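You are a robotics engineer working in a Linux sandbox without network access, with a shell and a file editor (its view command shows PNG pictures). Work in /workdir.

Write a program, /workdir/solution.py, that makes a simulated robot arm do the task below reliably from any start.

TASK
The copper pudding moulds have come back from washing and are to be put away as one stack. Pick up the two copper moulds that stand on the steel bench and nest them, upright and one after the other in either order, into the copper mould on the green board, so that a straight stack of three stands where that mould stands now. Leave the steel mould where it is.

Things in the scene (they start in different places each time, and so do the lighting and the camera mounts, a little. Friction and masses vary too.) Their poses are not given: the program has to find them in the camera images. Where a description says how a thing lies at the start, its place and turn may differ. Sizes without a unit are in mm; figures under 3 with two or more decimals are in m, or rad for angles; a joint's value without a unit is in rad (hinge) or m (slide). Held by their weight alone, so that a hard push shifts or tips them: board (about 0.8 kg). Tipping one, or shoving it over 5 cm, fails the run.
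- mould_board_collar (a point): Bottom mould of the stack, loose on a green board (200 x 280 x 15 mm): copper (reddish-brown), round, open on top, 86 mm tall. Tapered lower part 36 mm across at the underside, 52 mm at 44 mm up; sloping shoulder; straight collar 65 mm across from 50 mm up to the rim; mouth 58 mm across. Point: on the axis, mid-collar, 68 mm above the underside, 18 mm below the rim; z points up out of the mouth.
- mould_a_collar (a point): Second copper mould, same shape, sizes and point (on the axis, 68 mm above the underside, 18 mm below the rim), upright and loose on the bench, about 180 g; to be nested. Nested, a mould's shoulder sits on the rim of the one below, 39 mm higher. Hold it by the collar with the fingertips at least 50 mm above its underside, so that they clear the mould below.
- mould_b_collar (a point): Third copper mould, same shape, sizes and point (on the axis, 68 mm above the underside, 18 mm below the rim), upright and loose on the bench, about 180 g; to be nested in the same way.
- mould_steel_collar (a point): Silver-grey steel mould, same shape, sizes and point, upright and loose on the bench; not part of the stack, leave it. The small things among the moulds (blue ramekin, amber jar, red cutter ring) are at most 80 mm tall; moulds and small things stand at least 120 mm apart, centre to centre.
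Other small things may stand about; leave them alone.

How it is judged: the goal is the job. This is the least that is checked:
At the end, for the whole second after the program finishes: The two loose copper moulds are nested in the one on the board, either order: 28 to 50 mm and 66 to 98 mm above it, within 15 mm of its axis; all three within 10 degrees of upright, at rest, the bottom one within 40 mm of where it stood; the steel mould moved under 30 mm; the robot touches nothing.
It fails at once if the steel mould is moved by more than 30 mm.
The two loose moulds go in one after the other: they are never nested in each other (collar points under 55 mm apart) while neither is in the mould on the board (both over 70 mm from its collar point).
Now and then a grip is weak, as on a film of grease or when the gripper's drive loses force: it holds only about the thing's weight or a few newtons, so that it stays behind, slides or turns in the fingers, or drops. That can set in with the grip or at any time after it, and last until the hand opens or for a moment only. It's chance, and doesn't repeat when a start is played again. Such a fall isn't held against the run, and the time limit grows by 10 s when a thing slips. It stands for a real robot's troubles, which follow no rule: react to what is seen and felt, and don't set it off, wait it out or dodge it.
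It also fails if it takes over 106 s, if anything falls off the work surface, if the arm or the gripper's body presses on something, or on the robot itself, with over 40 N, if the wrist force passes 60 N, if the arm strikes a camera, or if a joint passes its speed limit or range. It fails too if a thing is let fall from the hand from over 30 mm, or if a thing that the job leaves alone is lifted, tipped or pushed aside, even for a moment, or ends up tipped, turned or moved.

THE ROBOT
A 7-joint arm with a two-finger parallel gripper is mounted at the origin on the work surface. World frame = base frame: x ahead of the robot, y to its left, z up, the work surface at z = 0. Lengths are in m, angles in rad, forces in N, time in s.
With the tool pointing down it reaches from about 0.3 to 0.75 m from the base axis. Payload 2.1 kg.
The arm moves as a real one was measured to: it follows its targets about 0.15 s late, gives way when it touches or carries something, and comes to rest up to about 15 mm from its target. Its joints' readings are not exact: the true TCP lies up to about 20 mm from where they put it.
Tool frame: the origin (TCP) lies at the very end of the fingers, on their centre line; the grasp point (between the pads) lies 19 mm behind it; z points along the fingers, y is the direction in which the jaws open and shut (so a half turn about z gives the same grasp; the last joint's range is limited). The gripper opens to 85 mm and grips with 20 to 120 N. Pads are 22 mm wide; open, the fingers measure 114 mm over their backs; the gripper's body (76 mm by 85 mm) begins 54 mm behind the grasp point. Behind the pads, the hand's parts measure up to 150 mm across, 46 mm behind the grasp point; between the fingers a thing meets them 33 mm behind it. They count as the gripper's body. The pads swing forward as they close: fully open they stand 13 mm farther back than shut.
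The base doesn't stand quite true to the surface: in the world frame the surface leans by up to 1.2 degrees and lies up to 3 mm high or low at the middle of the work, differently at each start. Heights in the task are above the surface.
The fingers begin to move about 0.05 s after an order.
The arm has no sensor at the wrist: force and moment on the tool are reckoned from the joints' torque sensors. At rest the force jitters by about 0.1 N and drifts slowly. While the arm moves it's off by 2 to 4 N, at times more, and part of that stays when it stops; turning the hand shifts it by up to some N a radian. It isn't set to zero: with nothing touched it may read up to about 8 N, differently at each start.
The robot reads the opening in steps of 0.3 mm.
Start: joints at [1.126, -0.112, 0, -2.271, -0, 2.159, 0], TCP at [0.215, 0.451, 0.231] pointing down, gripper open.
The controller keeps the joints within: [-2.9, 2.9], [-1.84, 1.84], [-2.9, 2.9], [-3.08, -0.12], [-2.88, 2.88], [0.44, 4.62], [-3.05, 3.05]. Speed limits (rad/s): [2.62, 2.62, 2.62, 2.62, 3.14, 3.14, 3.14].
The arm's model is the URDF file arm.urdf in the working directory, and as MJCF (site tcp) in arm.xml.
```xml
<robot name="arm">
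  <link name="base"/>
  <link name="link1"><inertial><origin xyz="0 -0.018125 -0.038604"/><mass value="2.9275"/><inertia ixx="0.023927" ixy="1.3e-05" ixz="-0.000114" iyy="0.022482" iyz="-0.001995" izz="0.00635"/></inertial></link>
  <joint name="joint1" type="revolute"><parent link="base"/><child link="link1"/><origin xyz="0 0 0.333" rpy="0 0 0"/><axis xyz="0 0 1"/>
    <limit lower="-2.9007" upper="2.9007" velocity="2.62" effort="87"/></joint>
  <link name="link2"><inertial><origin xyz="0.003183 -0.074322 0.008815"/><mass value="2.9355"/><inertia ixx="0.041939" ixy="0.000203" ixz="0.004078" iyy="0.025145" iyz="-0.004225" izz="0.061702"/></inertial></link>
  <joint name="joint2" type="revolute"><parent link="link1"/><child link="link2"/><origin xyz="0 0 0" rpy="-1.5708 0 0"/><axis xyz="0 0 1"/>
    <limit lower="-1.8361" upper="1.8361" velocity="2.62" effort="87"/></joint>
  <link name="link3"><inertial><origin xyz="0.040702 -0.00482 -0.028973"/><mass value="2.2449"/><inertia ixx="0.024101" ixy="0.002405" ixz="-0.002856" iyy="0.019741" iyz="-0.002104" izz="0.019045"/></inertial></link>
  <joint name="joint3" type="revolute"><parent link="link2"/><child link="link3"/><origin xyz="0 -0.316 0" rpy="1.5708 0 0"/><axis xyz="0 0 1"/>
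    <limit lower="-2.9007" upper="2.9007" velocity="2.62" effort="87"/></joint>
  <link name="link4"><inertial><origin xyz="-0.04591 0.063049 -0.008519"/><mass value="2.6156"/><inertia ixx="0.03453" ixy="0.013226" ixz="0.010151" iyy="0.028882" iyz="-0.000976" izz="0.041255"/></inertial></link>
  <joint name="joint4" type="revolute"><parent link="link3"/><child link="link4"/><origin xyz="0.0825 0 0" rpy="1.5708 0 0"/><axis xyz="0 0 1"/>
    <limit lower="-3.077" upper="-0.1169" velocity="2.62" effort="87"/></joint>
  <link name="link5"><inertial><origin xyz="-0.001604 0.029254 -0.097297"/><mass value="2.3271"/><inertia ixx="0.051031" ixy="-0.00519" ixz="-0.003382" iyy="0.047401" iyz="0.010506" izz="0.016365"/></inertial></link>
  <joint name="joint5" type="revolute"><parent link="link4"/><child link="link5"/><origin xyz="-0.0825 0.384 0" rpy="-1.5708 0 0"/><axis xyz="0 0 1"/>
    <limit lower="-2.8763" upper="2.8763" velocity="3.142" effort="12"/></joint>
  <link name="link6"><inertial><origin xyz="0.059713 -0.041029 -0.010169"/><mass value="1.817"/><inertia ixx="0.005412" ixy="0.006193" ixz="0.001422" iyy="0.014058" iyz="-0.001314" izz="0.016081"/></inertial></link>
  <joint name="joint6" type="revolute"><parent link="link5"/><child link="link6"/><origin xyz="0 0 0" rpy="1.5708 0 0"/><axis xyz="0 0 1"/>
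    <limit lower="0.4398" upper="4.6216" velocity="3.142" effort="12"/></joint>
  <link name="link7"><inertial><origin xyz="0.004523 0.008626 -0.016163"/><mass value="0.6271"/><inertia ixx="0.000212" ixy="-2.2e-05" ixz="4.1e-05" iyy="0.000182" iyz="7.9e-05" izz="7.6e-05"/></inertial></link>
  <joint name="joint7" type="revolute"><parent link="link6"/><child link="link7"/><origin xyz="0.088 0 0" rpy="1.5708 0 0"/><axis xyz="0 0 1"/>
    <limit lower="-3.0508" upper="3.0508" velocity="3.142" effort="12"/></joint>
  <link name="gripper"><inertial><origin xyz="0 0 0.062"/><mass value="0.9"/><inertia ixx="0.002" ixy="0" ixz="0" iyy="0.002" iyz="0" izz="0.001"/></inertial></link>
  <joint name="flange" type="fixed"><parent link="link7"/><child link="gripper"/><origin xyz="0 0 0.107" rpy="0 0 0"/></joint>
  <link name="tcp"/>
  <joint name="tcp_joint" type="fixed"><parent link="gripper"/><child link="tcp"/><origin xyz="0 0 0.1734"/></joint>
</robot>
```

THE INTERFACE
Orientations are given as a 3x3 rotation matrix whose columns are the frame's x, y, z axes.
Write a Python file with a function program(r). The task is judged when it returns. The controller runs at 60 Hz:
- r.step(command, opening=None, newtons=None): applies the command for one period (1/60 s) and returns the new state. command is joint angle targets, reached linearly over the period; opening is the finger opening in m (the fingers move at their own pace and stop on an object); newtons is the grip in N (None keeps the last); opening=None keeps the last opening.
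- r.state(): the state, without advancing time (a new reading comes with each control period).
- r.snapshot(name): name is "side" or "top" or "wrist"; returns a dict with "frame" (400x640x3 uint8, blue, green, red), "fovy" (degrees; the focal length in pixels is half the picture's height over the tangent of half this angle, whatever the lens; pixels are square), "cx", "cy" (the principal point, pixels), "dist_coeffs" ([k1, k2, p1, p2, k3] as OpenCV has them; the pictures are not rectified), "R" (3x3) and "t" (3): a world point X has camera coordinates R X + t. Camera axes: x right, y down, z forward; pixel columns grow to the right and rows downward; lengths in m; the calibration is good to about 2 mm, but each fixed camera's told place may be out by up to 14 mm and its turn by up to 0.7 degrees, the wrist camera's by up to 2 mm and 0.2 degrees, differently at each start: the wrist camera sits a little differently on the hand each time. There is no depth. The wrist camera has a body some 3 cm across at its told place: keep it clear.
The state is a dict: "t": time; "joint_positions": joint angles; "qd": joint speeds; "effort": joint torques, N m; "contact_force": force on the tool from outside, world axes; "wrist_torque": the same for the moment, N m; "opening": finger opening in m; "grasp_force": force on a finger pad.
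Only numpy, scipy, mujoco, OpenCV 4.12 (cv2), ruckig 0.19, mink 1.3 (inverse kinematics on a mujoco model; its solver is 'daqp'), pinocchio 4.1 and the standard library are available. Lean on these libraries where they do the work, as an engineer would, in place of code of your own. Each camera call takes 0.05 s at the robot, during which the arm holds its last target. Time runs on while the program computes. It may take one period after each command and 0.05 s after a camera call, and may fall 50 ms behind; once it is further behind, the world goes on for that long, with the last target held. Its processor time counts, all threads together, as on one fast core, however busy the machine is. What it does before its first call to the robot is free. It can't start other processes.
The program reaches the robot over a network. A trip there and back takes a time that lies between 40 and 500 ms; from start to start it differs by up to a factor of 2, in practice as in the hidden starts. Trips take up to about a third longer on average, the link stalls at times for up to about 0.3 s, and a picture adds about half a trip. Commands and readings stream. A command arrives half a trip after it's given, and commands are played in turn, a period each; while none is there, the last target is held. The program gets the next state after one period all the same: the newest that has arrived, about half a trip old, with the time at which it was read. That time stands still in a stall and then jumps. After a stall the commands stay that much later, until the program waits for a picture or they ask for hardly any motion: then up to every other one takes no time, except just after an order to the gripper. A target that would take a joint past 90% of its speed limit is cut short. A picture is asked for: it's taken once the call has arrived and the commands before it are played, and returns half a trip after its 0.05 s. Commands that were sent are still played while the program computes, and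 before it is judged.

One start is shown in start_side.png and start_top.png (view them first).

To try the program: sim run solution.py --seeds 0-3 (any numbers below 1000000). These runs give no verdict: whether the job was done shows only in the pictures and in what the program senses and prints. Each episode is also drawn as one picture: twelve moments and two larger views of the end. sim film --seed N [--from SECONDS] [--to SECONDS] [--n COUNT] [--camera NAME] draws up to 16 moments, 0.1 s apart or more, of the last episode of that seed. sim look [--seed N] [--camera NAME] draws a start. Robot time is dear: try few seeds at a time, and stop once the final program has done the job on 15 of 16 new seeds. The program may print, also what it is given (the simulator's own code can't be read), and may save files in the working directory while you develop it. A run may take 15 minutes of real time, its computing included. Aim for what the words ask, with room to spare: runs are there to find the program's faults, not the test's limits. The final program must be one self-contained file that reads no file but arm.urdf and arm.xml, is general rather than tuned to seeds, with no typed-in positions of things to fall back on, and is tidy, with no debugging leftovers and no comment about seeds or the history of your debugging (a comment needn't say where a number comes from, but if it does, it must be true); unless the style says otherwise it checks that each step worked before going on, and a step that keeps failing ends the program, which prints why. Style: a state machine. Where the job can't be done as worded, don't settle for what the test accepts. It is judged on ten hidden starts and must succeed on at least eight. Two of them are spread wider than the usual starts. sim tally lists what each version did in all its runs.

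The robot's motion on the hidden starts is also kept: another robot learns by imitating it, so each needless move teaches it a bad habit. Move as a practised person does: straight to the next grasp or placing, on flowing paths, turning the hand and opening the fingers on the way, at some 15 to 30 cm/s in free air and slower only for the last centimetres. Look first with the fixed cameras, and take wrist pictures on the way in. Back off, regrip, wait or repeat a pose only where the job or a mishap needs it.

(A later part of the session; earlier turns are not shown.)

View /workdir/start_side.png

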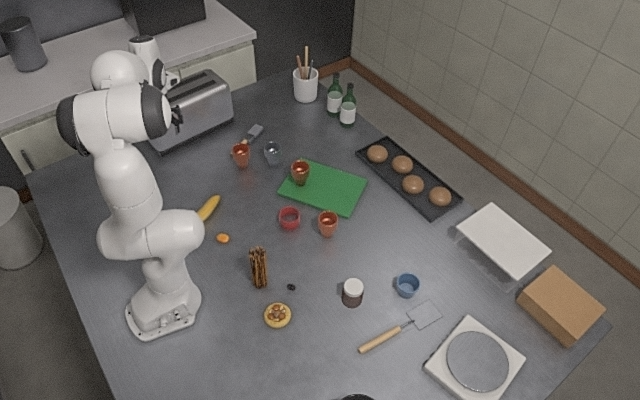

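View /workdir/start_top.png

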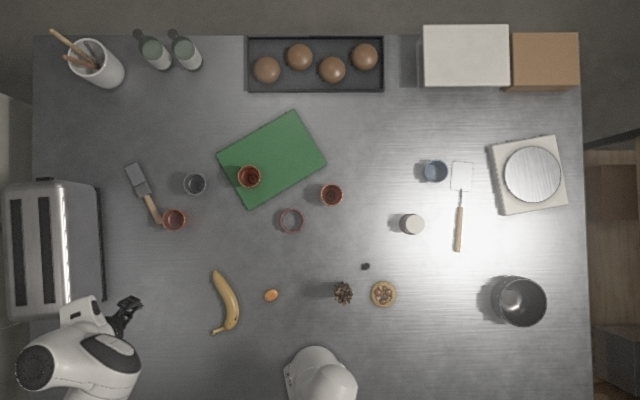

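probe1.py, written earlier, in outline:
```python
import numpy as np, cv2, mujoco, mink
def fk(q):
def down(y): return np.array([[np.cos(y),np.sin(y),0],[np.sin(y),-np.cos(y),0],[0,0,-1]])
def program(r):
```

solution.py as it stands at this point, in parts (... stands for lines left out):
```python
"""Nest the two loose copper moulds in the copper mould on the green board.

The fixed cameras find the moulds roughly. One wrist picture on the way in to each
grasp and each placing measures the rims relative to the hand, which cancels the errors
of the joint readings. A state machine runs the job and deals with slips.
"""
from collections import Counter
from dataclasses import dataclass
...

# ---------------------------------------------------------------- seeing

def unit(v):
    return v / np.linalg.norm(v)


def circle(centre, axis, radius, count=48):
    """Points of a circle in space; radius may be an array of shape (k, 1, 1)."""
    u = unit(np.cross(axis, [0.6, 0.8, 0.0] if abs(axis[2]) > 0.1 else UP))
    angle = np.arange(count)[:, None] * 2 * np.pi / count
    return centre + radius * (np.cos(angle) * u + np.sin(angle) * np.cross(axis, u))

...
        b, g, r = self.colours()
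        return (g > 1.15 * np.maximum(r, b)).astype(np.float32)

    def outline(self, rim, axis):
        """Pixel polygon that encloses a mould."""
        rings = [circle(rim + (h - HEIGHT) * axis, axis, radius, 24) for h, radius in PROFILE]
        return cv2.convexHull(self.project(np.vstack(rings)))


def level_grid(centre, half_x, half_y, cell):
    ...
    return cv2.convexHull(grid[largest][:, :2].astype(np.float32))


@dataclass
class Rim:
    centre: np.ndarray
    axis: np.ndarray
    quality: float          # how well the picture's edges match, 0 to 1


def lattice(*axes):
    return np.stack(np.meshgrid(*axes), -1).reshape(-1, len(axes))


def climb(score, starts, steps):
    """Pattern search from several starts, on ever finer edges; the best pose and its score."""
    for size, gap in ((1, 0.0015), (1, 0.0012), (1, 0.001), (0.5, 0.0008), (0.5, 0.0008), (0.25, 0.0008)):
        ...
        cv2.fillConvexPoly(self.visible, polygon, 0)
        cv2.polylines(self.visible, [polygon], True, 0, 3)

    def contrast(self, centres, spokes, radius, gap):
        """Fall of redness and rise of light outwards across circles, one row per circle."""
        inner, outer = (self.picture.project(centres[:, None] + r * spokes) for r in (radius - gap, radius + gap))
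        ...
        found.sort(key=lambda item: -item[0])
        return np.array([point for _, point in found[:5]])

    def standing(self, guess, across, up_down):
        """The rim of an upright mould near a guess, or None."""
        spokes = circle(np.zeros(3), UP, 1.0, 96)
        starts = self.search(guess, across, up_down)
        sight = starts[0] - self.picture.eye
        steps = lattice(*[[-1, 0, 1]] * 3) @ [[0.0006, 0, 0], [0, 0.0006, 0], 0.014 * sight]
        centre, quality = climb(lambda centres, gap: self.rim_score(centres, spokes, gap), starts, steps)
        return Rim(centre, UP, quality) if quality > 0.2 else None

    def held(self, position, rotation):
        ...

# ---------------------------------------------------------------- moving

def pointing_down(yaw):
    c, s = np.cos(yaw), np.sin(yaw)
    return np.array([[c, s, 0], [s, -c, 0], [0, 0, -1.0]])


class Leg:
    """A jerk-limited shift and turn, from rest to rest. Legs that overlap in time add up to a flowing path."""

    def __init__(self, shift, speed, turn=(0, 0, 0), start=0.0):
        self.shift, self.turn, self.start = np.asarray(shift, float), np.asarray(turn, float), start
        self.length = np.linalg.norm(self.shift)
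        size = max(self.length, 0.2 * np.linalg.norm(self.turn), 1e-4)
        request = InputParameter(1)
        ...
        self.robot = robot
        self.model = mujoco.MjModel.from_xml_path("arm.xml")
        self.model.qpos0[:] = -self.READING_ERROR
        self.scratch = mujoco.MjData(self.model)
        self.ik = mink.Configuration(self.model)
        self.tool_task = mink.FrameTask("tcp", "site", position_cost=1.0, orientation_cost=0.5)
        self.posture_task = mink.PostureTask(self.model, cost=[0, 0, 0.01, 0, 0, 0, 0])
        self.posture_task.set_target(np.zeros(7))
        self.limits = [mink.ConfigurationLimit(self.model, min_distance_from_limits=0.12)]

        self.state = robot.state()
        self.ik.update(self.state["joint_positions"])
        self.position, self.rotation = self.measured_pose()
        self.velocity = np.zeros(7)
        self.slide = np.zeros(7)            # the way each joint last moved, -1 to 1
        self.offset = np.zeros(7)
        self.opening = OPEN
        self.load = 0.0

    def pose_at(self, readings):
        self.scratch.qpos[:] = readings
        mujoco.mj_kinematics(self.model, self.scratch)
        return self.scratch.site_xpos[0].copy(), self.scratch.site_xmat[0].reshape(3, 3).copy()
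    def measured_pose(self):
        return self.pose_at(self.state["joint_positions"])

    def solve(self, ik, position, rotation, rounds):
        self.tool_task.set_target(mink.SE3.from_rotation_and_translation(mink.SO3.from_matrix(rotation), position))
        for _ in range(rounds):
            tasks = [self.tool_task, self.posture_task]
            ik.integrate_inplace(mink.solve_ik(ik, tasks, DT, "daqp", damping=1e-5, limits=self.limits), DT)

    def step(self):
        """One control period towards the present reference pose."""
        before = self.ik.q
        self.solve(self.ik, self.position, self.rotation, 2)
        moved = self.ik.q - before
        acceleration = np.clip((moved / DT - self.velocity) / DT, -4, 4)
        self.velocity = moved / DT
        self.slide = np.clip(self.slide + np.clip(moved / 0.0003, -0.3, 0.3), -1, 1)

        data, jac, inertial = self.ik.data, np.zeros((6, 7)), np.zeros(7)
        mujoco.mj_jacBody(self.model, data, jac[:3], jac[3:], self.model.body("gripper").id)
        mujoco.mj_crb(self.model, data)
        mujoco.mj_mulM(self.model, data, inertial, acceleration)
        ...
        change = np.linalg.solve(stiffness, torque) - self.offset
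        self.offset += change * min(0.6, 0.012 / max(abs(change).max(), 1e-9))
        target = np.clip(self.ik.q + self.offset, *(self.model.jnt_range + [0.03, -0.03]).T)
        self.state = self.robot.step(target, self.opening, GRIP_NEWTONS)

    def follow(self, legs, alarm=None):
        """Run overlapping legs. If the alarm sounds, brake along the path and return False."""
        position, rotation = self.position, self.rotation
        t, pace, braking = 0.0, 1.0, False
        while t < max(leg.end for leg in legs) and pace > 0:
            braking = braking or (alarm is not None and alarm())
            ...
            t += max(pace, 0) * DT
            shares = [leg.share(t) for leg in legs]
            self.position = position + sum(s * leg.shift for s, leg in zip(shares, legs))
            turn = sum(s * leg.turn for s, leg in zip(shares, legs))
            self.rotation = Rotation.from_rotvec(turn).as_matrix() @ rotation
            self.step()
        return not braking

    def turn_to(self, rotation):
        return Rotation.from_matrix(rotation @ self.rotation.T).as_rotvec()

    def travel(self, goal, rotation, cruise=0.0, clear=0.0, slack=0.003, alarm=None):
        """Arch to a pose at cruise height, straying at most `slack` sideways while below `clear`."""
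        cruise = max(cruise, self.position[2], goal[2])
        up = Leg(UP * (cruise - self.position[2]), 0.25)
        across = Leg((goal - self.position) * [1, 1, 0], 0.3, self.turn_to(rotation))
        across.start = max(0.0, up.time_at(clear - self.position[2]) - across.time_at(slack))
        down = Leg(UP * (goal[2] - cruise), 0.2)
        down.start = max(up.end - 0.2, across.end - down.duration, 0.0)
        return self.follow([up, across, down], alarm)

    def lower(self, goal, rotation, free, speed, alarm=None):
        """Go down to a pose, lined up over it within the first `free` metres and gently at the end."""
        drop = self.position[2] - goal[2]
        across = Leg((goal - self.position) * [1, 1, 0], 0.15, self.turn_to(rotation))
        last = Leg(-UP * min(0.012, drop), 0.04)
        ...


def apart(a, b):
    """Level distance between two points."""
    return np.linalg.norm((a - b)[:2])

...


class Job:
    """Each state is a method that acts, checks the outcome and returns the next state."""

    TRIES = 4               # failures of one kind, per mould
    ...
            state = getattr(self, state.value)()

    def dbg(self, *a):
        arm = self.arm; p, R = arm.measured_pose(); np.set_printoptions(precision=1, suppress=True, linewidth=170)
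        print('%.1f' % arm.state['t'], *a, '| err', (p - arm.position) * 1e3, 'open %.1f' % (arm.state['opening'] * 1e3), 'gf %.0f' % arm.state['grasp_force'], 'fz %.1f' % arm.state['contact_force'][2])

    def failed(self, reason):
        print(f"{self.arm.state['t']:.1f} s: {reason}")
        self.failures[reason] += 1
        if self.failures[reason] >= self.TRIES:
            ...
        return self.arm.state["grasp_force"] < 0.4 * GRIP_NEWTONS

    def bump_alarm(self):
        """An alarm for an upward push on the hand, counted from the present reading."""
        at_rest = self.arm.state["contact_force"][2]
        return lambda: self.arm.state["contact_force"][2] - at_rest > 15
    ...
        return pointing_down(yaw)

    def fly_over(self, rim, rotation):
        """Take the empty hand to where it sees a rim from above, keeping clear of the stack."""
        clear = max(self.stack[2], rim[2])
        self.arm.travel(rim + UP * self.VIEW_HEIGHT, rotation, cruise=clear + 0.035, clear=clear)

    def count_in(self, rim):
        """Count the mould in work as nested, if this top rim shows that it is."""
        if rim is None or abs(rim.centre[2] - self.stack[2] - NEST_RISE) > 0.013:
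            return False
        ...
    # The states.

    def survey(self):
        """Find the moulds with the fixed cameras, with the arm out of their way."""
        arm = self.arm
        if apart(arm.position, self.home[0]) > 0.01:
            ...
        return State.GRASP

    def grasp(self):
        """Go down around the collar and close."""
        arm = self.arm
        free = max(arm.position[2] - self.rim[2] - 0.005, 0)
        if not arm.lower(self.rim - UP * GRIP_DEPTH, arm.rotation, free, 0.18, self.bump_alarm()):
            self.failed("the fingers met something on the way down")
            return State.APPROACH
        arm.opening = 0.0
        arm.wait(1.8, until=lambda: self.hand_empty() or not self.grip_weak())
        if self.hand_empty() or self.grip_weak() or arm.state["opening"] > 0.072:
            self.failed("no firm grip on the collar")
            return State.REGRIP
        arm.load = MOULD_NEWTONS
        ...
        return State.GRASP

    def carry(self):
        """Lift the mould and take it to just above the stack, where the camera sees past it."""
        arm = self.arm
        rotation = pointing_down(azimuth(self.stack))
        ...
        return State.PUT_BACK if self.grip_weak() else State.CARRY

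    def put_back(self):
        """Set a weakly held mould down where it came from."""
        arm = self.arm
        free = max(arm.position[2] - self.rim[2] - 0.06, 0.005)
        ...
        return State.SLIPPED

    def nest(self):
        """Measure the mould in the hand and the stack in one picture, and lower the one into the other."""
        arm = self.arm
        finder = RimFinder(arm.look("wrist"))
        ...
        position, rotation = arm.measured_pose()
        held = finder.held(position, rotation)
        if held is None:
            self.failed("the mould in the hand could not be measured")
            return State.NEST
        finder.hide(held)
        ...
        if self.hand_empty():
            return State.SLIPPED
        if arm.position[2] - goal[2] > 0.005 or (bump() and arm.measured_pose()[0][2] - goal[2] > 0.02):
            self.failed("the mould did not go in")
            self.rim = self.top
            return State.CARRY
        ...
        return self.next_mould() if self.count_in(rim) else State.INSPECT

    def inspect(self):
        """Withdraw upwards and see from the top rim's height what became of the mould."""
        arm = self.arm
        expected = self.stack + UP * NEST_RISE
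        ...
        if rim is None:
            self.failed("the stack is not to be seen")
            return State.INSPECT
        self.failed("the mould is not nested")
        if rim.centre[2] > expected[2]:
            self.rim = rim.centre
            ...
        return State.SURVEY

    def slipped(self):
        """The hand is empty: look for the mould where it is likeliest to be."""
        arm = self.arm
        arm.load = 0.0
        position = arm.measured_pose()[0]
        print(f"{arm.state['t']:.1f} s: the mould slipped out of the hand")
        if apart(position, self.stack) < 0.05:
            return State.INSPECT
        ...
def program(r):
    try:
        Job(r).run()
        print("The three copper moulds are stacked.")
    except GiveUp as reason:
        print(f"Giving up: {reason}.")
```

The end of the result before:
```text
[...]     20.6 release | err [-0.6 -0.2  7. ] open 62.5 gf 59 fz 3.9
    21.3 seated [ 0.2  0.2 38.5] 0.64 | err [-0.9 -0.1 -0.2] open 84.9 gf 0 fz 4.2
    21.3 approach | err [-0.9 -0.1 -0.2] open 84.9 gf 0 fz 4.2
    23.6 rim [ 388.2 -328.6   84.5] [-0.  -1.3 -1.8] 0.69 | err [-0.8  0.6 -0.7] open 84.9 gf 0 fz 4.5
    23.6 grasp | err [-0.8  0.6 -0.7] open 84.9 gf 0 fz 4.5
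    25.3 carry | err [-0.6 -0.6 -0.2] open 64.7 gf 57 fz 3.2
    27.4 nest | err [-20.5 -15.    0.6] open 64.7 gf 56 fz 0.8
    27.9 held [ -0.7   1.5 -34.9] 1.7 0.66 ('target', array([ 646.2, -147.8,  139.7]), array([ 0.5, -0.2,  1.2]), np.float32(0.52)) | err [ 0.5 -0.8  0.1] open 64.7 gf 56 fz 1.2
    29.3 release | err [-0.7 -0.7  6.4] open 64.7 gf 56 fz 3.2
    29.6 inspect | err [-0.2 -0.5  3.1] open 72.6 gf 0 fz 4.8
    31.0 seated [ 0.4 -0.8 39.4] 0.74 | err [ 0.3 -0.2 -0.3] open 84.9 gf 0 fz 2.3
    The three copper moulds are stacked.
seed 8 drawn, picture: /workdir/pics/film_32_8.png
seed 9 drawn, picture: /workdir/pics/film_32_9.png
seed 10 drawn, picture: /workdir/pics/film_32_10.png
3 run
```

```bash
cd /workdir; python - <<'E'
import pickle,cv2,numpy as np
L=pickle.load(open('data/r_15935791.pkl','rb'));S=L['snaps']
print([s[0] for s in S])
z=lambda im,x,y:cv2.resize(im[y-50:y+50,x-80:x+80],None,fx=4,fy=4,interpolation=cv2.INTER_CUBIC)
cv2.imwrite('pics/W.png',np.vstack([np.hstack([S[3][2]['frame'],S[6][2]['frame']]),np.hstack([z(S[4][2]['frame'],330,180),z(S[5][2]['frame'],350,200)])]))
L=pickle.load(open('data/r_15935200.pkl','rb'))
from probe1 import fk
for i,(q,o,s) in enumerate(L['steps']):
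    if 4.7<s['t']<6 and i%2==0: print('%.2f %.1f %.1f %.1f'%(s['t'],fk(s['joint_positions'])[0][2]*1e3,s['opening']*1e3,s['grasp_force']))
E
sim film --seed 9 --from 6.6 --to 8.1 --n 16 --camera side
```

View /workdir/pics/W.png

```text
['top', 'side', 'wrist', 'wrist', 'top', 'side', 'wrist', 'top', 'side', 'wrist', 'top', 'side', 'wrist', 'top', 'side', 'wrist']
4.72 57.2 80.5 0.0
4.75 57.3 76.2 0.0
4.79 57.3 70.4 0.0
4.83 57.3 65.8 7.1
4.86 58.6 64.4 56.2
4.89 59.0 64.4 56.2
4.92 58.7 64.4 56.2
4.96 58.1 64.4 56.2
4.99 57.9 64.4 56.3
5.01 57.9 64.4 52.6
5.06 57.9 62.8 32.2
5.08 57.9 62.8 32.2
5.12 57.8 63.3 7.2
5.15 57.8 63.3 5.6
5.18 57.8 63.3 4.6
5.22 57.8 63.3 4.2
5.26 58.3 63.3 4.2
5.29 59.3 63.3 4.1
5.32 60.5 62.5 60.4
5.36 63.3 62.5 63.1
5.39 66.3 62.5 63.1
5.42 70.0 62.5 63.1
5.46 73.9 62.5 63.1
5.49 77.7 62.5 63.1
5.51 79.5 62.5 63.1
5.56 83.9 62.5 63.1
5.59 85.7 62.5 63.1
5.62 86.4 62.5 63.1
5.65 86.6 62.5 63.1
5.67 86.4 62.5 63.1
5.72 86.3 62.5 63.1
5.73 86.2 62.5 63.1
5.78 86.2 62.5 63.1
5.83 86.2 62.5 63.1
5.86 86.2 62.5 63.1
5.89 86.2 62.5 63.1
5.92 86.2 62.5 63.1
5.94 86.2 62.5 63.1
5.98 86.2 62.5 63.1
picture: /workdir/pics/part_0_9.png
```

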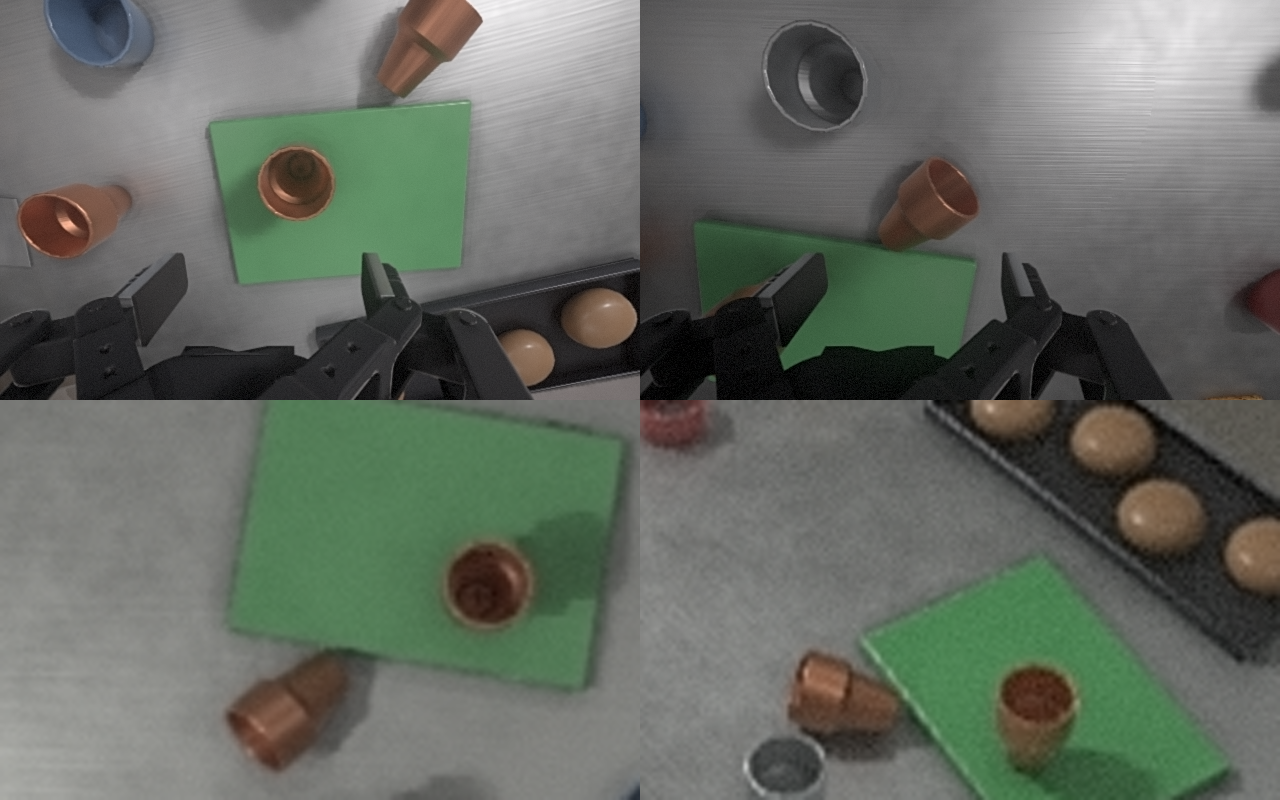

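```bash
cd /workdir; cat > p1_head.py <<'E'
"""Nest the two loose copper moulds in the copper mould on the green board.

The fixed cameras find the moulds roughly. One wrist picture on the way in to each
grasp and each placing measures the rims relative to the hand. A state machine (Job)
runs the steps, checks each one, and recovers a mould that slips or falls over.
"""
from collections import Counter
from dataclasses import dataclass
from enum import Enum

import cv2
import mink
import mujoco
import numpy as np
from ruckig import InputParameter, Ruckig, Trajectory
from scipy.optimize import minimize
from scipy.spatial.transform import Rotation

cv2.setNumThreads(1)

DT = 1 / 60
UP = np.array([0.0, 0.0, 1.0])

# The mould and the board.
HEIGHT = 0.086
COLLAR_HEIGHT = 0.036
PROFILE = [(0.0, 0.018), (0.044, 0.026), (0.050, 0.0325), (HEIGHT, 0.0325)]     # height, radius
NEST_RISE = 0.039
FALLEN_LEAN = np.arctan2(0.050, 0.0325 - 0.018)     # from upright, lying on its foot and its shoulder
MOULD_NEWTONS = 1.8
BOARD = 0.015

# Radii of the edges that a picture shows: the rim's inner and outer edge, and the collar's lower edge.
MOUTH_RADIUS = 0.0291
LIP_RADIUS = 0.0325
SHOULDER_RADIUS = 0.0317

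OPEN = 0.085
GRIP_NEWTONS = 50


class GiveUp(Exception):
    """The job cannot go on; the message says why."""


@dataclass
class Grip:
    """How a mould sits in the hand: its rim's centre in the tool frame, and its tilt about the jaws' axis."""
    rim: np.ndarray
    tilt: float

    def point(self, below_rim):
        """A point on the mould's axis, in the tool frame."""
        return self.rim + below_rim * np.array([np.sin(self.tilt), 0, np.cos(self.tilt)])


# Both keep the fingertips over 50 mm above the mould's underside, and the rim off the palm.
STRAIGHT_GRIP = Grip(np.array([0.0, 0.0, -0.033]), 0.0)
SLANTED_GRIP = Grip(np.array([-0.009, 0.0, -0.0225]), 0.87)         # for a mould that has fallen over


def unit(v):
    return v / np.linalg.norm(v)


def apart(a, b):
    """Level distance between two points."""
    return np.linalg.norm((a - b)[:2])


def azimuth(v):
    return np.arctan2(v[1], v[0])


def heading(yaw):
    return np.array([np.cos(yaw), np.sin(yaw), 0.0])


def wrap(angle):
    return (angle + np.pi) % (2 * np.pi) - np.pi


def lattice(*axes):
    return np.stack(np.meshgrid(*axes), -1).reshape(-1, len(axes))

E
python - <<'E'
s=open('p2_vision.py').read()
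def rep(a,b):
    global s
    assert s.count(a)==1,a
    s=s.replace(a,b)
rep('''def unit(v):
    return v / np.linalg.norm(v)


''','')
rep('''def lattice(*axes):
    return np.stack(np.meshgrid(*axes), -1).reshape(-1, len(axes))


''','')
rep('''    """Points of a circle in space; radius may be an array of shape (k, 1, 1)."""
    u = unit(np.cross(axis, [0.6, 0.8, 0.0] if abs(axis[2]) > 0.1 else UP))
''','''    u = unit(np.cross(axis, [1.0, 0.0, 0.0] if abs(axis[2]) > 0.7 else UP))
''')
rep("radius, count=48)","radius, count)")
rep('''    def outline(self, rim, axis):
        """Pixel polygon that encloses a mould."""
        rings = [circle(rim + (h - HEIGHT) * axis, axis, radius, 24) for h, radius in PROFILE]
        return cv2.convexHull(self.project(np.vstack(rings)))
''','''    def silhouette(self, rim, down):
        """Mask of the pixels that a mould covers."""
        ring = circle(np.zeros(3), down, 1.0, 24)
        rings = self.project(np.array([rim + (HEIGHT - h) * down + radius * ring for h, radius in PROFILE]))
        mask = np.zeros(self.frame.shape[:2], np.uint8)
        for pair in zip(rings, rings[1:]):
            cv2.fillConvexPoly(mask, cv2.convexHull(np.round(16 * np.vstack(pair)).astype(np.int32)), 1, shift=4)
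        return mask
''')
rep('''@dataclass
class Rim:
    centre: np.ndarray
    axis: np.ndarray
    quality: float          # how well the picture's edges match, 0 to 1


''','''def find_fallen(picture, guess, ground):
    """Rim centre and yaw (from mouth to foot) of a mould that lies on its side near a guess, or None."""
    middle = np.append(guess[:2], ground + 0.033)
    near = np.zeros(picture.frame.shape[:2], np.uint8)
    cv2.fillConvexPoly(near, picture.project(circle(middle, UP, 0.085, 24)).astype(np.int32), 1)
    _, g, r = picture.colours()
    count, labels, stats, _ = cv2.connectedComponentsWithStats(
        cv2.morphologyEx(near * ((r - g) / (r + g) > 0.07) * (picture.copper() > 0.2), cv2.MORPH_CLOSE, np.ones((5, 5))))
    if count < 2:
        return None
    blob = (labels == 1 + stats[1:, cv2.CC_STAT_AREA].argmax()).astype(np.uint8)
    area = cv2.countNonZero(blob)

    def pose(x):
        """x is the middle of the mould (cm) and its yaw (tenths of a radian)."""
        down = heading(x[2] / 10) * np.sin(FALLEN_LEAN) - UP * np.cos(FALLEN_LEAN)
        return np.append(x[:2] / 100, middle[2]) - 0.031 * down, down

    def mismatch(x):
        mask = picture.silhouette(*pose(x))
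        both = cv2.countNonZero(mask & blob)
        return 1 - both / (area + cv2.countNonZero(mask) - both)

    grid = level_grid(middle, 0.09, 0.09, 0.002)
    centre = 100 * grid[picture.sample(blob, grid) > 0].mean(0)[:2]
    start = min((np.append(centre, 10 * yaw) for yaw in np.arange(0, 2 * np.pi, np.pi / 8)), key=mismatch)
    fit = minimize(mismatch, start, method="Nelder-Mead",
                   options=dict(initial_simplex=start + np.vstack([np.zeros(3), np.diag([0.6, 0.6, 2])]), xatol=0.03, fatol=0.003))
    DBG('fallen', fit.x, round(fit.fun, 2), fit.nfev)
    return (pose(fit.x)[0], fit.x[2] / 10) if fit.fun < 0.35 else None


''')
i=s.index('    def hide(');j=s.index('    def contrast')
s=s[:i]+'''    def hide(self, rim, down):
        """Ignore the part of the picture that this mould covers."""
        self.visible[cv2.dilate(self.picture.silhouette(rim, down), np.ones((5, 5))) > 0] = 0

'''+s[j:]
rep('''    def standing(self, guess, across, up_down):
        """The rim of an upright mould near a guess, or None."""''','''    def standing(self, guess, across, up_down, least_quality=0.42):
        """The rim's centre of an upright mould near a guess, or None."""''')
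rep("        return Rim(centre, UP, quality) if quality > 0.2 else None","        DBG('standing', centre * 1e3, (centre - guess) * 1e3, round(quality, 2))\n        return centre if quality > least_quality else None")
i=s.index('    def held(')
s=s[:i]+'''    def held(self, position, rotation, intended):
        """The grip on the mould in the hand, which may have slid or turned from the intended one, or None."""
        to_eye = rotation.T @ (self.picture.eye - position) - intended.rim
        in_view = np.linspace(0.6, 2 * np.pi - 1.2, 32)      # the hand hides the rest of the rim
        near_side = np.linspace(2.6, 4.2, 16)

        def score(poses, gap):
            """A pose is the x, y, z and tilt of a Grip."""
            c, s = np.cos(poses[:, 3:]), np.sin(poses[:, 3:])
            x, y, z = rotation.T
            centres, ahead, down = position + poses[:, :3] @ rotation.T, c * x - s * z, s * x + c * z
            rim, near = (np.cos(a)[:, None] * ahead[:, None] + np.sin(a)[:, None] * y for a in (in_view, near_side))
            shoulder = np.hypot(*self.contrast(centres + COLLAR_HEIGHT * down, near, SHOULDER_RADIUS, gap))
            return 0.8 * self.rim_score(centres, rim, gap) + 0.2 * np.tanh(shoulder / 0.07).mean(1)

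        # Shifted across the pads, slid out along its axis, and turned about the middle of the collar.
        across, slid, turn = lattice(np.linspace(-0.006, 0.006, 7), np.linspace(-0.006, 0.027, 12),
                                     np.linspace(-0.4, 0.4, 9)).T
        tilt, (x, y, z) = intended.tilt + turn, intended.point(COLLAR_HEIGHT / 2)
        out = slid - COLLAR_HEIGHT / 2
        poses = np.stack([x + across * np.cos(tilt) + out * np.sin(tilt), np.full_like(tilt, y),
                          z - across * np.sin(tilt) + out * np.cos(tilt), tilt], 1)
        starts = np.vstack([poses[np.argsort(-score(poses, 0.002))[:4]], [*intended.rim, intended.tilt]])
        steps = lattice(*[[-1, 0, 1]] * 4) * [0.001, 0.001, 0.0015, 0.04]
        steps[:, :2] += steps[:, 2:3] * to_eye[:2] / to_eye[2]
        pose, quality = climb(score, starts, steps)
        DBG('held', (pose[:3] - intended.rim) * 1e3, round(np.degrees(pose[3] - intended.tilt), 1), round(quality, 2))
        return Grip(pose[:3], pose[3]) if quality > 0.3 else None

'''
open('p2_vision.py','w').write(s)

s=open('p3_arm.py').read()
rep('''def pointing_down(yaw):
    c, s = np.cos(yaw), np.sin(yaw)
    return np.array([[c, s, 0], [s, -c, 0], [0, 0, -1.0]])
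''','''def tool_rotation(attitude):
    """An attitude is a yaw and a pitch: the fingers point down, swung by the pitch towards the yaw's heading."""
    yaw, pitch = attitude
    return Rotation.from_euler("ZXY", [yaw, np.pi, pitch]).as_matrix()
''')
rep("turn=(0, 0, 0), start=0.0","turn=(0, 0)")
rep("np.asarray(turn, float), start\n","np.asarray(turn, float), 0.0\n")
rep("orientation_cost=0.5","orientation_cost=0.15")
rep("0, 0, 0.01, 0","0, 0, 0.003, 0")
rep('''        self.limits = [mink.ConfigurationLimit(self.model, min_distance_from_limits=0.12)]
''','''        self.limits = [mink.ConfigurationLimit(self.model, min_distance_from_limits=0.12),
                       mink.VelocityLimit(self.model, {f"joint{i + 1}": 1.6 if i < 4 else 2.0 for i in range(7)})]
''')
rep('''        self.scratch = mujoco''','''        self.model.jnt_range[3, 1] = -0.55      # the elbow stays short of straight
        self.scratch = mujoco''')
rep('''        self.position, self.rotation = self.measured_pose()
''','''        self.position, rotation = self.measured_pose()
        self.attitude = np.array([azimuth(rotation[:, 0]), 0.0])
        self.askew = Rotation.from_matrix(rotation @ tool_rotation(self.attitude).T).as_rotvec()
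''')
i=s.index('    def solve(');j=s.index('        acceleration = np.clip')
s=s[:i]+'''    def step(self):
        """One control period towards the present reference pose."""
        self.askew *= 0.95                  # the slight lean that the hand starts with fades out
        rotation = mink.SO3.exp(self.askew) @ mink.SO3.from_matrix(tool_rotation(self.attitude))
        self.tool_task.set_target(mink.SE3.from_rotation_and_translation(rotation, self.position))
        moved = DT * mink.solve_ik(self.ik, [self.tool_task, self.posture_task], DT, "daqp",
                                   damping=1e-5, limits=self.limits)
        self.ik.update(self.ik.q + moved)
        if np.linalg.norm(self.ik.data.site_xpos[0] - self.position) > 0.02:
            raise GiveUp("the arm cannot reach that far")
'''+s[j:]
rep("position, rotation = self.position, self.rotation\n        t,","position, attitude = self.position, self.attitude\n        t,")
rep('''            turn = sum(s * leg.turn for s, leg in zip(shares, legs))
            self.rotation = Rotation.from_rotvec(turn).as_matrix() @ rotation
''','''            self.attitude = attitude + sum(s * leg.turn for s, leg in zip(shares, legs))
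''')
rep('''    def turn_to(self, rotation):
        return Rotation.from_matrix(rotation @ self.rotation.T).as_rotvec()

''','')
s=s.replace("self.turn_to(rotation)","attitude - self.attitude").replace("goal, rotation,","goal, attitude,")
rep('''        self.state = self.robot.step(target, self.opening, GRIP_NEWTONS)
''','''        self.state = self.robot.step(target, self.opening, GRIP_NEWTONS)
        if self.state["grasp_force"] > 1:
            self.last_touch = self.measured_pose()[0]
''')
rep('''        self.load = 0.0

''','''        self.load = 0.0
        self.last_touch = self.position     # where the fingers last felt something

''')
open('p3_arm.py','w').write(s)
E
cat > p4_job.py <<'E'

# ---------------------------------------------------------------- the job

class State(Enum):
    SURVEY = "survey"
    APPROACH = "approach"
    LINE_UP = "line_up"
    GRASP = "grasp"
    REGRIP = "regrip"
    CARRY = "carry"
    PUT_BACK = "put_back"
    NEST = "nest"
    RELEASE = "release"
    INSPECT = "inspect"
    SLIPPED = "slipped"
    DONE = "done"


class Job:
    """Each state is a method that acts, checks the outcome and returns the next state."""

    TRIES = 4               # failures of one kind, per mould
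    VIEW_HEIGHT = 0.06      # of the TCP above a rim, for a wrist picture
    AIM_GAP = 0.04          # between the carried mould and the stack, for a wrist picture
    WRIST_TURN = 2.8        # how far the hand may turn from its rest

    def __init__(self, robot):
        self.arm = Arm(robot)
        self.home = self.arm.position, self.arm.attitude
        self.board = None           # outline of the board, as the fixed cameras put it
        self.base = None            # rim of the mould on the board, likewise
        self.loose = []             # rims of the moulds to fetch, likewise; the first is in work
        self.shift = np.zeros(3)    # from there to where the wrist camera puts things
        self.top = None             # top rim of the stack, once the wrist camera has seen it
        self.rim = None             # rim of the mould in work, where it is picked up
        self.grip = STRAIGHT_GRIP
        self.grasp_attitude = None
        self.nested = 0
        self.failures = Counter()

    def run(self):
        state = State.SURVEY
        while state is not State.DONE:
            DBG('%.1f' % self.arm.state['t'], state.value, (self.arm.measured_pose()[0] - self.arm.position) * 1e3, 'open %.1f' % (self.arm.state['opening'] * 1e3))
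            state = getattr(self, state.value)()

    def failed(self, reason):
        print(f"{self.arm.state['t']:.1f} s: {reason}")
        self.failures[reason] += 1
        if self.failures[reason] >= self.TRIES:
            raise GiveUp(f"{reason} ({self.TRIES} times)")

    # What is known and felt.

    @property
    def stack(self):
        """The stack's top rim."""
        return self.base + self.shift if self.top is None else self.top

    def hand_empty(self):
        return self.arm.state["opening"] < 0.056

    def grip_weak(self):
        return self.arm.state["grasp_force"] < 0.4 * GRIP_NEWTONS

    def bump_alarm(self):
        """An alarm for an upward push on the hand, counted from the present reading."""
        at_rest = self.arm.state["contact_force"][2]
        return lambda: self.arm.state["contact_force"][2] - at_rest > 15

    def over_board(self, point):
        """How far inside the board's outline a point is; negative outside."""
        return cv2.pointPolygonTest(self.board, tuple(point[:2]), True)

    def count_in(self, rim):
        """Count the mould in work as nested, if this top rim shows that it is."""
        if rim is None or abs(rim[2] - self.stack[2] - NEST_RISE) > 0.015:
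            return False
        if apart(rim, self.stack) > (0.04 if self.top is None else 0.015):
            return False
        self.top = rim
        self.nested += 1
        self.loose = self.loose[1:]
        self.failures.clear()
        return True

    def next_mould(self):
        if self.nested == 2:
            return State.DONE
        return State.APPROACH if self.loose else State.SURVEY

    # Where the hand goes.

    def upright_attitude(self, rim):
        """Pointing down with the wrist at rest, or turned to keep the knuckles off the stack."""
        yaw = azimuth(rim)
        if 0.06 < apart(rim, self.stack) < 0.15:
            off_line = wrap(2 * (azimuth(self.stack - rim) - yaw)) / 2
            yaw += off_line - np.clip(off_line, -0.7, 0.7)
        return np.array([yaw, 0.0])

    def placing_attitude(self):
        """The attitude that holds the mould upright over the stack."""
        if self.grip is STRAIGHT_GRIP:
            return np.array([azimuth(self.stack), 0.0])
        # A slanted hand reaches best from the side and a little from behind.
        side = np.copysign(1.9, self.grasp_attitude[0] - azimuth(self.rim))
        return np.array([azimuth(self.stack) + side, -self.grip.tilt])

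    def plan_grasp(self, rim, grip, attitude):
        self.rim, self.grip, self.grasp_attitude = rim, grip, attitude

    def plan_fallen_grasp(self, picture, guess):
        """Plan the grasp of a mould that lies near a guess; tells whether one was seen."""
        ground = self.shift[2] + (BOARD if self.over_board(guess - self.shift) > 0 else 0)
        found = find_fallen(picture, guess, ground)
        if found is None:
            return False
        rim, yaw = found
        turned = wrap(yaw - self.arm.attitude[0]) + self.arm.attitude[0] - azimuth(rim)
        attitude = [azimuth(rim) + np.clip(turned, -self.WRIST_TURN, self.WRIST_TURN), FALLEN_LEAN - SLANTED_GRIP.tilt]
        self.plan_grasp(rim, SLANTED_GRIP, np.array(attitude))
        return True

    def grasp_position(self):
        return self.rim - tool_rotation(self.grasp_attitude) @ self.grip.rim

    def fly_over(self, point, attitude):
        """Take the empty hand to where it sees a rim from above, keeping clear of the stack."""
        clear = max(self.stack[2], point[2])
        self.arm.travel(point + UP * self.VIEW_HEIGHT, attitude, cruise=clear + 0.035, clear=clear)

    # The states.

    def survey(self):
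        """Find the moulds with the fixed cameras, with the arm out of their way."""
        arm = self.arm
        if apart(arm.position, self.home[0]) > 0.01:
            arm.travel(*self.home, clear=self.stack[2] + 0.02)
        top, side = arm.look("top"), arm.look("side")
        found = find_copper(top, side)
        if self.base is None:
            self.board = find_board(top)
            on_board = [] if self.board is None else [p for p in found if self.over_board(p) > -0.01]
            if not on_board:
                self.failed("no copper mould is seen on a green board")
                return State.SURVEY
            point = max(on_board, key=self.over_board)
            self.base = np.append(top.at_height(point, point[2] + BOARD)[:2], BOARD + HEIGHT)
        self.loose = [np.append(p[:2], HEIGHT) for p in found if apart(p, self.base) > 0.05][:2 - self.nested]
        if not self.loose:
            self.failed("no loose copper mould is seen")
            return State.SURVEY
        self.loose.sort(key=lambda p: apart(p, arm.position) - apart(p, self.base))     # the shorter round
        return State.APPROACH

    def approach(self):
        """Fly over the next mould and measure how it stands or lies."""
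        guess = self.loose[0] + self.shift
        self.fly_over(guess, self.upright_attitude(guess))
        picture = self.arm.look("wrist")
        rim = RimFinder(picture).standing(guess, 0.055, 0.035)
        if rim is not None and apart(rim, self.stack) > 0.05:
            if self.rim is None:
                self.shift = rim - guess
            self.plan_grasp(rim, STRAIGHT_GRIP, self.arm.attitude)
            return State.GRASP
        if self.plan_fallen_grasp(picture, guess):
            return State.LINE_UP
        self.failed("no mould to pick up is seen from the wrist")
        return State.SURVEY

    def line_up(self):
        """Turn the hand to a fallen mould, and measure it again from there."""
        arm = self.arm
        goal = self.grasp_position()
        goal[2] = max(goal[2] + 0.09, self.stack[2] + 0.02 if apart(goal, self.stack) < 0.15 else 0)
        arm.travel(goal, self.grasp_attitude)
        if self.plan_fallen_grasp(arm.look("wrist"), self.rim + 0.03 * heading(self.grasp_attitude[0])):
            return State.GRASP
        self.failed("the fallen mould is lost from sight")
        return State.SURVEY

    def grasp(self):
        """Go down around the collar and close."""
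        arm = self.arm
        goal = self.grasp_position()
        if not arm.lower(goal, self.grasp_attitude, arm.position[2] - goal[2] - 0.038, 0.18, self.bump_alarm()):
            self.failed("the fingers met something on the way down")
            return State.APPROACH
        arm.opening = 0.0
        arm.wait(1.8, until=lambda: self.hand_empty() or (not self.grip_weak() and arm.state["opening"] < 0.07))
        if self.hand_empty() or self.grip_weak() or arm.state["opening"] >= 0.07:
            self.failed("no firm grip on the collar")
            return State.REGRIP
        arm.load = MOULD_NEWTONS
        return State.CARRY

    def regrip(self):
        """Let go of the resting mould and measure it again from where the hand is."""
        self.arm.let_go()
        rim = RimFinder(self.arm.look("wrist")).standing(self.rim, 0.02, 0.015)
        if rim is None or apart(rim, self.arm.position) > 0.012:
            return State.APPROACH
        self.rim = rim
        return State.GRASP

    def carry(self):
        """Lift the mould and take it to just above the stack, where the camera sees past it."""
        arm = self.arm
        attitude = self.placing_attitude()
        foot = tool_rotation(attitude) @ self.grip.point(HEIGHT)
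        goal = self.stack + UP * self.AIM_GAP - foot + 0.015 * heading(attitude[0])
        obstacle = self.stack[2] if apart(self.rim, self.stack) < 0.2 else HEIGHT + self.shift[2]

        def alarm():
            lifting = apart(arm.measured_pose()[0], self.grasp_position()) < 0.015
            return self.hand_empty() or (lifting and self.grip_weak())

        if arm.travel(goal, attitude, clear=obstacle - foot[2] + 0.01, slack=0.02, alarm=alarm):
            return State.NEST
        if not self.hand_empty():
            self.failed("the grip weakened")
            arm.wait(0.3, until=self.hand_empty)        # the readings lag the stop
        if self.hand_empty():
            return State.SLIPPED
        return State.PUT_BACK if self.grip_weak() else State.CARRY

    def put_back(self):
        """Set a weakly held mould down where it came from."""
        arm = self.arm
        goal = self.grasp_position()
        arm.lower(goal, self.grasp_attitude, max(arm.position[2] - goal[2] - 0.09, 0.005), 0.12, self.hand_empty)
        return State.SLIPPED if self.hand_empty() else State.REGRIP

    def nest(self):
        """Measure the mould in the hand and the stack in one picture, and lower the one into the other."""
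        arm = self.arm
        finder = RimFinder(arm.look("wrist"))
        if self.hand_empty():
            return State.SLIPPED
        position, rotation = arm.measured_pose()
        grip = finder.held(position, rotation, self.grip)
        if grip is None:
            self.failed("the mould in the hand could not be measured")
            arm.wait(0.2)
            return State.NEST
        rim, foot = (position + rotation @ grip.point(depth) for depth in (0, HEIGHT))
        finder.hide(rim, unit(foot - rim))
        top = finder.standing(self.stack, 0.045, 0.025, least_quality=0.3)
        if top is None:
            self.failed("too little of the stack is seen")
            arm.travel(arm.position + 0.015 * heading(arm.attitude[0]), arm.attitude)
            return State.NEST
        self.top = top

        # The hand makes up for a tilt only if it is beyond the picture's error.
        tilted = self.grip is SLANTED_GRIP or abs(grip.tilt) > 0.09
        attitude = np.array([arm.attitude[0], -grip.tilt if tilted else 0.0])
        goal = top - tool_rotation(attitude) @ grip.point(NEST_RISE) - UP * 0.003      # rest it on its seat
        bump = self.bump_alarm()
        arm.lower(goal, attitude, foot[2] - top[2] - 0.005, 0.12, lambda: bump() or self.hand_empty())
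        if self.hand_empty():
            return State.SLIPPED
        if arm.position[2] - goal[2] > 0.01 or (bump() and arm.measured_pose()[0][2] - goal[2] > 0.02):
            self.failed("the mould did not go in")
            arm.travel(np.append(arm.position[:2], position[2]), arm.attitude)
            return State.NEST
        return State.RELEASE

    def release(self):
        """Open, and see that the mould sits where it should. The last one is checked on the way out."""
        self.arm.let_go()
        if self.nested == 1:
            return State.INSPECT
        rim = RimFinder(self.arm.look("wrist")).standing(self.stack + UP * NEST_RISE, 0.02, 0.02)
        return self.next_mould() if self.count_in(rim) else State.INSPECT

    def inspect(self):
        """Withdraw upwards and see from the top rim's height what became of the mould."""
        arm = self.arm
        expected = self.stack + UP * NEST_RISE
        over = np.append(arm.position[:2], expected[2]) if apart(arm.position, expected) < 0.03 else expected
        self.fly_over(over, arm.attitude)
        if arm.opening < OPEN:
            arm.let_go()
        rim = RimFinder(arm.look("wrist")).standing(expected, 0.05, 0.055)
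        if self.count_in(rim):
            return self.next_mould()
        if rim is None:
            self.failed("no upright stack is seen")
            return State.INSPECT
        self.failed("the mould is not nested")
        if rim[2] > expected[2] and self.grip is STRAIGHT_GRIP:        # it is perched on the stack
            self.plan_grasp(rim, STRAIGHT_GRIP, arm.attitude)
            return State.GRASP
        return State.SURVEY

    def slipped(self):
        """The hand is empty: look for the mould where it is likeliest to be."""
        arm = self.arm
        self.failed("the mould slipped out of the hand")
        arm.load = 0.0
        if apart(arm.last_touch, self.stack) < 0.05:
            return State.INSPECT
        stayed = apart(arm.last_touch, self.grasp_position()) < 0.025
        if stayed and arm.position[2] < self.rim[2] + 0.02:      # the shut fingers may be in its mouth
            arm.travel(np.append(arm.position[:2], self.rim[2] + self.VIEW_HEIGHT), arm.attitude)
        arm.opening = OPEN
        return State.APPROACH if stayed else State.SURVEY


def program(r):
    try:
        Job(r).run()
        print("The three copper moulds are stacked.")
    except GiveUp as reason:
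        print(f"Giving up: {reason}.")
E
cat > mk.sh <<'E'
cd /workdir; cat p1_head.py p2_vision.py p3_arm.py p4_job.py > full.py; grep -v '^ *DBG(' full.py > solution.py
printf '\n\nnp.set_printoptions(precision=1, suppress=True, linewidth=170)\nDBG = print\n' >> full.py; cat full.py rec.py > dev.py
E
sh mk.sh; cat > t4.py <<'E'
import pickle,time
from full import *
L=pickle.load(open('data/r_15935791.pkl','rb'));S=L['snaps']
F=find_copper(Picture(S[4][2]),Picture(S[5][2]));print(np.array(F)*1e3)
g=min(F,key=lambda p:p[0]);g=[p for p in F if abs(p[1])<.1][0];pic=Picture(S[6][2]);t0=time.process_time();r=find_fallen(pic,g,.007);print(r,time.process_time()-t0)
RimFinder(pic).standing(np.append(g[:2],.09),.055,.035)
d=heading(r[1])*np.sin(FALLEN_LEAN)-UP*np.cos(FALLEN_LEAN);im=pic.frame.copy()
cv2.drawContours(im,cv2.findContours(pic.silhouette(r[0],d),0,1)[0],-1,(0,255,255));cv2.imwrite('pics/W.png',cv2.resize(im[100:300,140:460],None,fx=3,fy=3))
# kinematic dry runs
class Fake:
    def __init__(s): s.q=np.array([1.126,-.112,0,-2.271,0,2.159,0]);s.v=0;s.Q=[];s.e=0;s.arm=None
    def state(s): return dict(joint_positions=s.q,grasp_force=0,t=0)
    def step(s,q,*a):
        s.v=max(s.v,(abs(q-s.q)*60/[2.62,2.62,2.62,2.62,3.14,3.14,3.14]).max());s.q=q;s.Q.append(q);s.e=max(s.e,np.linalg.norm(s.arm.ik.data.site_xpos[0]-s.arm.position));return s.state()
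def rerr(a): return np.degrees(np.linalg.norm(Rotation.from_matrix(a.ik.data.site_xmat[0].reshape(3,3)@tool_rotation(a.attitude).T).as_rotvec()))
np.set_printoptions(precision=2)
for p,st in (([.4,-.2],[.48,0]),([.5,.1],[.73,-.05]),([.68,.2],[.6,-.1])):
  p=np.array(p+[.035]);st=np.array(st+[.14])
  for turn in (-2.8,-1.5,0,1.5,2.8):
    f=Fake();a=Arm(f);f.arm=a;t0=time.process_time()
    try:
        a.travel(p+UP*.11,np.array([azimuth(p),0]));att=np.array([azimuth(p)+turn,.42]);a.travel(p+UP*.09,att);a.lower(p,att,.05,.18);e1=rerr(a)
        att=np.array([azimuth(st)+np.copysign(1.9,turn),-.87]);a.travel(st+UP*.1,att,clear=.16);e2=rerr(a);a.lower(st+UP*.017,att,.03,.12);q=f.q;a.travel(st+UP*.1,att);a.travel(p+UP*.11,np.array([azimuth(p),0]));
        print(p,turn,'v %.2f e %.1f rot %.1f %.1f'%(f.v,f.e*1e3,e1,e2),q,np.min(f.Q,0)[3:],np.max(f.Q,0)[3:],'%.1f ms'%((time.process_time()-t0)/len(f.Q)*1e3))
    except GiveUp as e: print(p,turn,e)
for r in (.3,.74,.77,.8):
    f=Fake();a=Arm(f);f.arm=a;a.travel(np.array([r,0,.24]),np.zeros(2));e=rerr(a);a.lower(np.array([r-.015,0,.145]),np.zeros(2),.03,.12);print(r,f.v,f.e,e,rerr(a),f.q)
E
python t4.py
```

View /workdir/pics/W.png

```text
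[[ 607.8 -361.7   75. ]
 [ 519.    13.6   75. ]
 [ 621.9 -141.    75. ]]
fallen [52.5 -0.7 55. ] 0.18 59
(array([0.5, 0. , 0. ]), np.float64(5.496592426259401)) 0.03854307999999995
standing [513.    2.3  65.3] [ -6.  -11.2 -24.7] 0.24
[ 0.4  -0.2   0.04] -2.8 v 0.89 e 0.1 rot 0.0 0.0 [-0.37  0.04 -0.01 -2.45  1.07  2.12  0.75] [-2.79 -0.38  1.75 -0.03] [-2.11  1.07  2.56  2.97] 0.3 ms
[ 0.4  -0.2   0.04] -1.5 v 0.89 e 0.2 rot 0.0 0.0 [-0.37  0.04 -0.01 -2.45  1.07  2.12  0.75] [-2.79 -0.81  1.75 -0.03] [-2.11  1.07  2.67  2.36] 0.3 ms
[ 0.4  -0.2   0.04] 0 v 0.50 e 0.1 rot 0.0 0.0 [ 0.35  0.04  0.01 -2.45 -1.11  2.12 -0.73] [-2.95 -1.12  1.75 -0.99] [-2.1   0.11  3.51  0.18] 0.3 ms
[ 0.4  -0.2   0.04] 1.5 v 0.89 e 0.2 rot 0.0 0.0 [ 0.35  0.04  0.01 -2.45 -1.11  2.12 -0.73] [-2.79 -1.12  1.75 -2.34] [-2.1   0.77  2.67  0.18] 0.3 ms
[ 0.4  -0.2   0.04] 2.8 v 0.89 e 3.6 rot 0.0 0.0 [ 0.35  0.04  0.01 -2.45 -1.11  2.12 -0.73] [-2.79 -1.12  1.75 -2.96] [-2.1   0.34  2.56  0.18] 0.3 ms
[0.5  0.1  0.04] -2.8 v 0.89 e 1.1 rot 0.0 0.0 [-0.32  0.65 -0.02 -1.55  1.01  2.05  1.08] [-2.47 -0.37  1.56 -0.03] [-1.25  1.03  2.53  2.96] 0.3 ms
[0.5  0.1  0.04] -1.5 v 0.89 e 3.4 rot 0.0 0.0 [-0.32  0.65 -0.02 -1.55  1.01  2.05  1.08] [-2.5  -0.75  1.56 -0.03] [-1.25  1.01  2.64  2.3 ] 0.3 ms
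[0.5  0.1  0.04] 0 v 0.72 e 0.1 rot 0.0 0.0 [ 0.16  0.65  0.01 -1.56 -1.04  2.06 -1.06] [-2.75 -1.04  1.59 -1.24] [-1.29  0.12  3.41  0.07] 0.3 ms
[0.5  0.1  0.04] 1.5 v 0.89 e 3.5 rot 0.0 0.0 [ 0.16  0.65  0.01 -1.56 -1.04  2.06 -1.06] [-2.5  -1.04  1.59 -2.29] [-1.29  0.71  2.64  0.07] 0.3 ms
[0.5  0.1  0.04] 2.8 v 0.89 e 0.1 rot 0.0 0.0 [ 0.16  0.65  0.01 -1.56 -1.04  2.06 -1.06] [-2.47 -1.04  1.59 -2.95] [-1.29  0.33  2.53  0.07] 0.3 ms
[0.68 0.2  0.04] -2.8 v 0.89 e 19.3 rot 3.3 0.0 [-0.45  0.34 -0.02 -2.04  1.07  2.11  0.89] [-2.32 -0.3   1.27 -0.07] [-0.58  1.07  2.46  2.91] 0.3 ms
[0.68 0.2  0.04] -1.5 v 0.67 e 0.1 rot 0.0 0.0 [-0.45  0.34 -0.02 -2.04  1.07  2.11  0.89] [-2.32 -0.56  1.51 -0.07] [-1.15  1.07  2.41  1.99] 0.3 ms
[0.68 0.2  0.04] 0 v 0.63 e 0.1 rot 0.0 0.0 [ 0.1   0.34  0.01 -2.04 -1.1   2.11 -0.87] [-2.32 -1.11  1.48 -1.11] [-1.13  0.11  3.06  0.04] 0.3 ms
[0.68 0.2  0.04] 1.5 v 0.67 e 0.1 rot 0.0 0.0 [ 0.1   0.34  0.01 -2.04 -1.1   2.11 -0.87] [-2.32 -1.11  1.48 -1.97] [-1.13  0.53  2.4   0.04] 0.3 ms
[0.68 0.2  0.04] 2.8 v 0.89 e 14.7 rot 3.3 0.0 [ 0.1   0.34  0.01 -2.04 -1.1   2.11 -0.87] [-2.32 -1.11  1.27 -2.89] [-0.58  0.31  2.64  0.04] 0.3 ms
0.3 0.885496183206111 0.0020573283713409456 0.0021550102329888805 0.11387596325503206 [ 0.8  -1.1  -0.99 -2.97 -0.93  2.01  0.69]
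0.74 0.4995081553286029 2.7959964545477883e-05 0.00018259528672307952 2.2987501272256847e-06 [-0.01  0.65 -0.   -1.41  0.    2.1  -0.01]
0.77 0.6299926941641281 4.7306899211568295e-05 0.00014135564495790706 1.8796134932374516e-06 [-0.01  0.77 -0.   -1.2  -0.    2.01 -0.01]
0.8 0.8803472426094182 0.004339899980340833 3.2305547484790664 1.889588356395369e-06 [-0.    0.93 -0.02 -0.91  0.01  1.88 -0.01]
```

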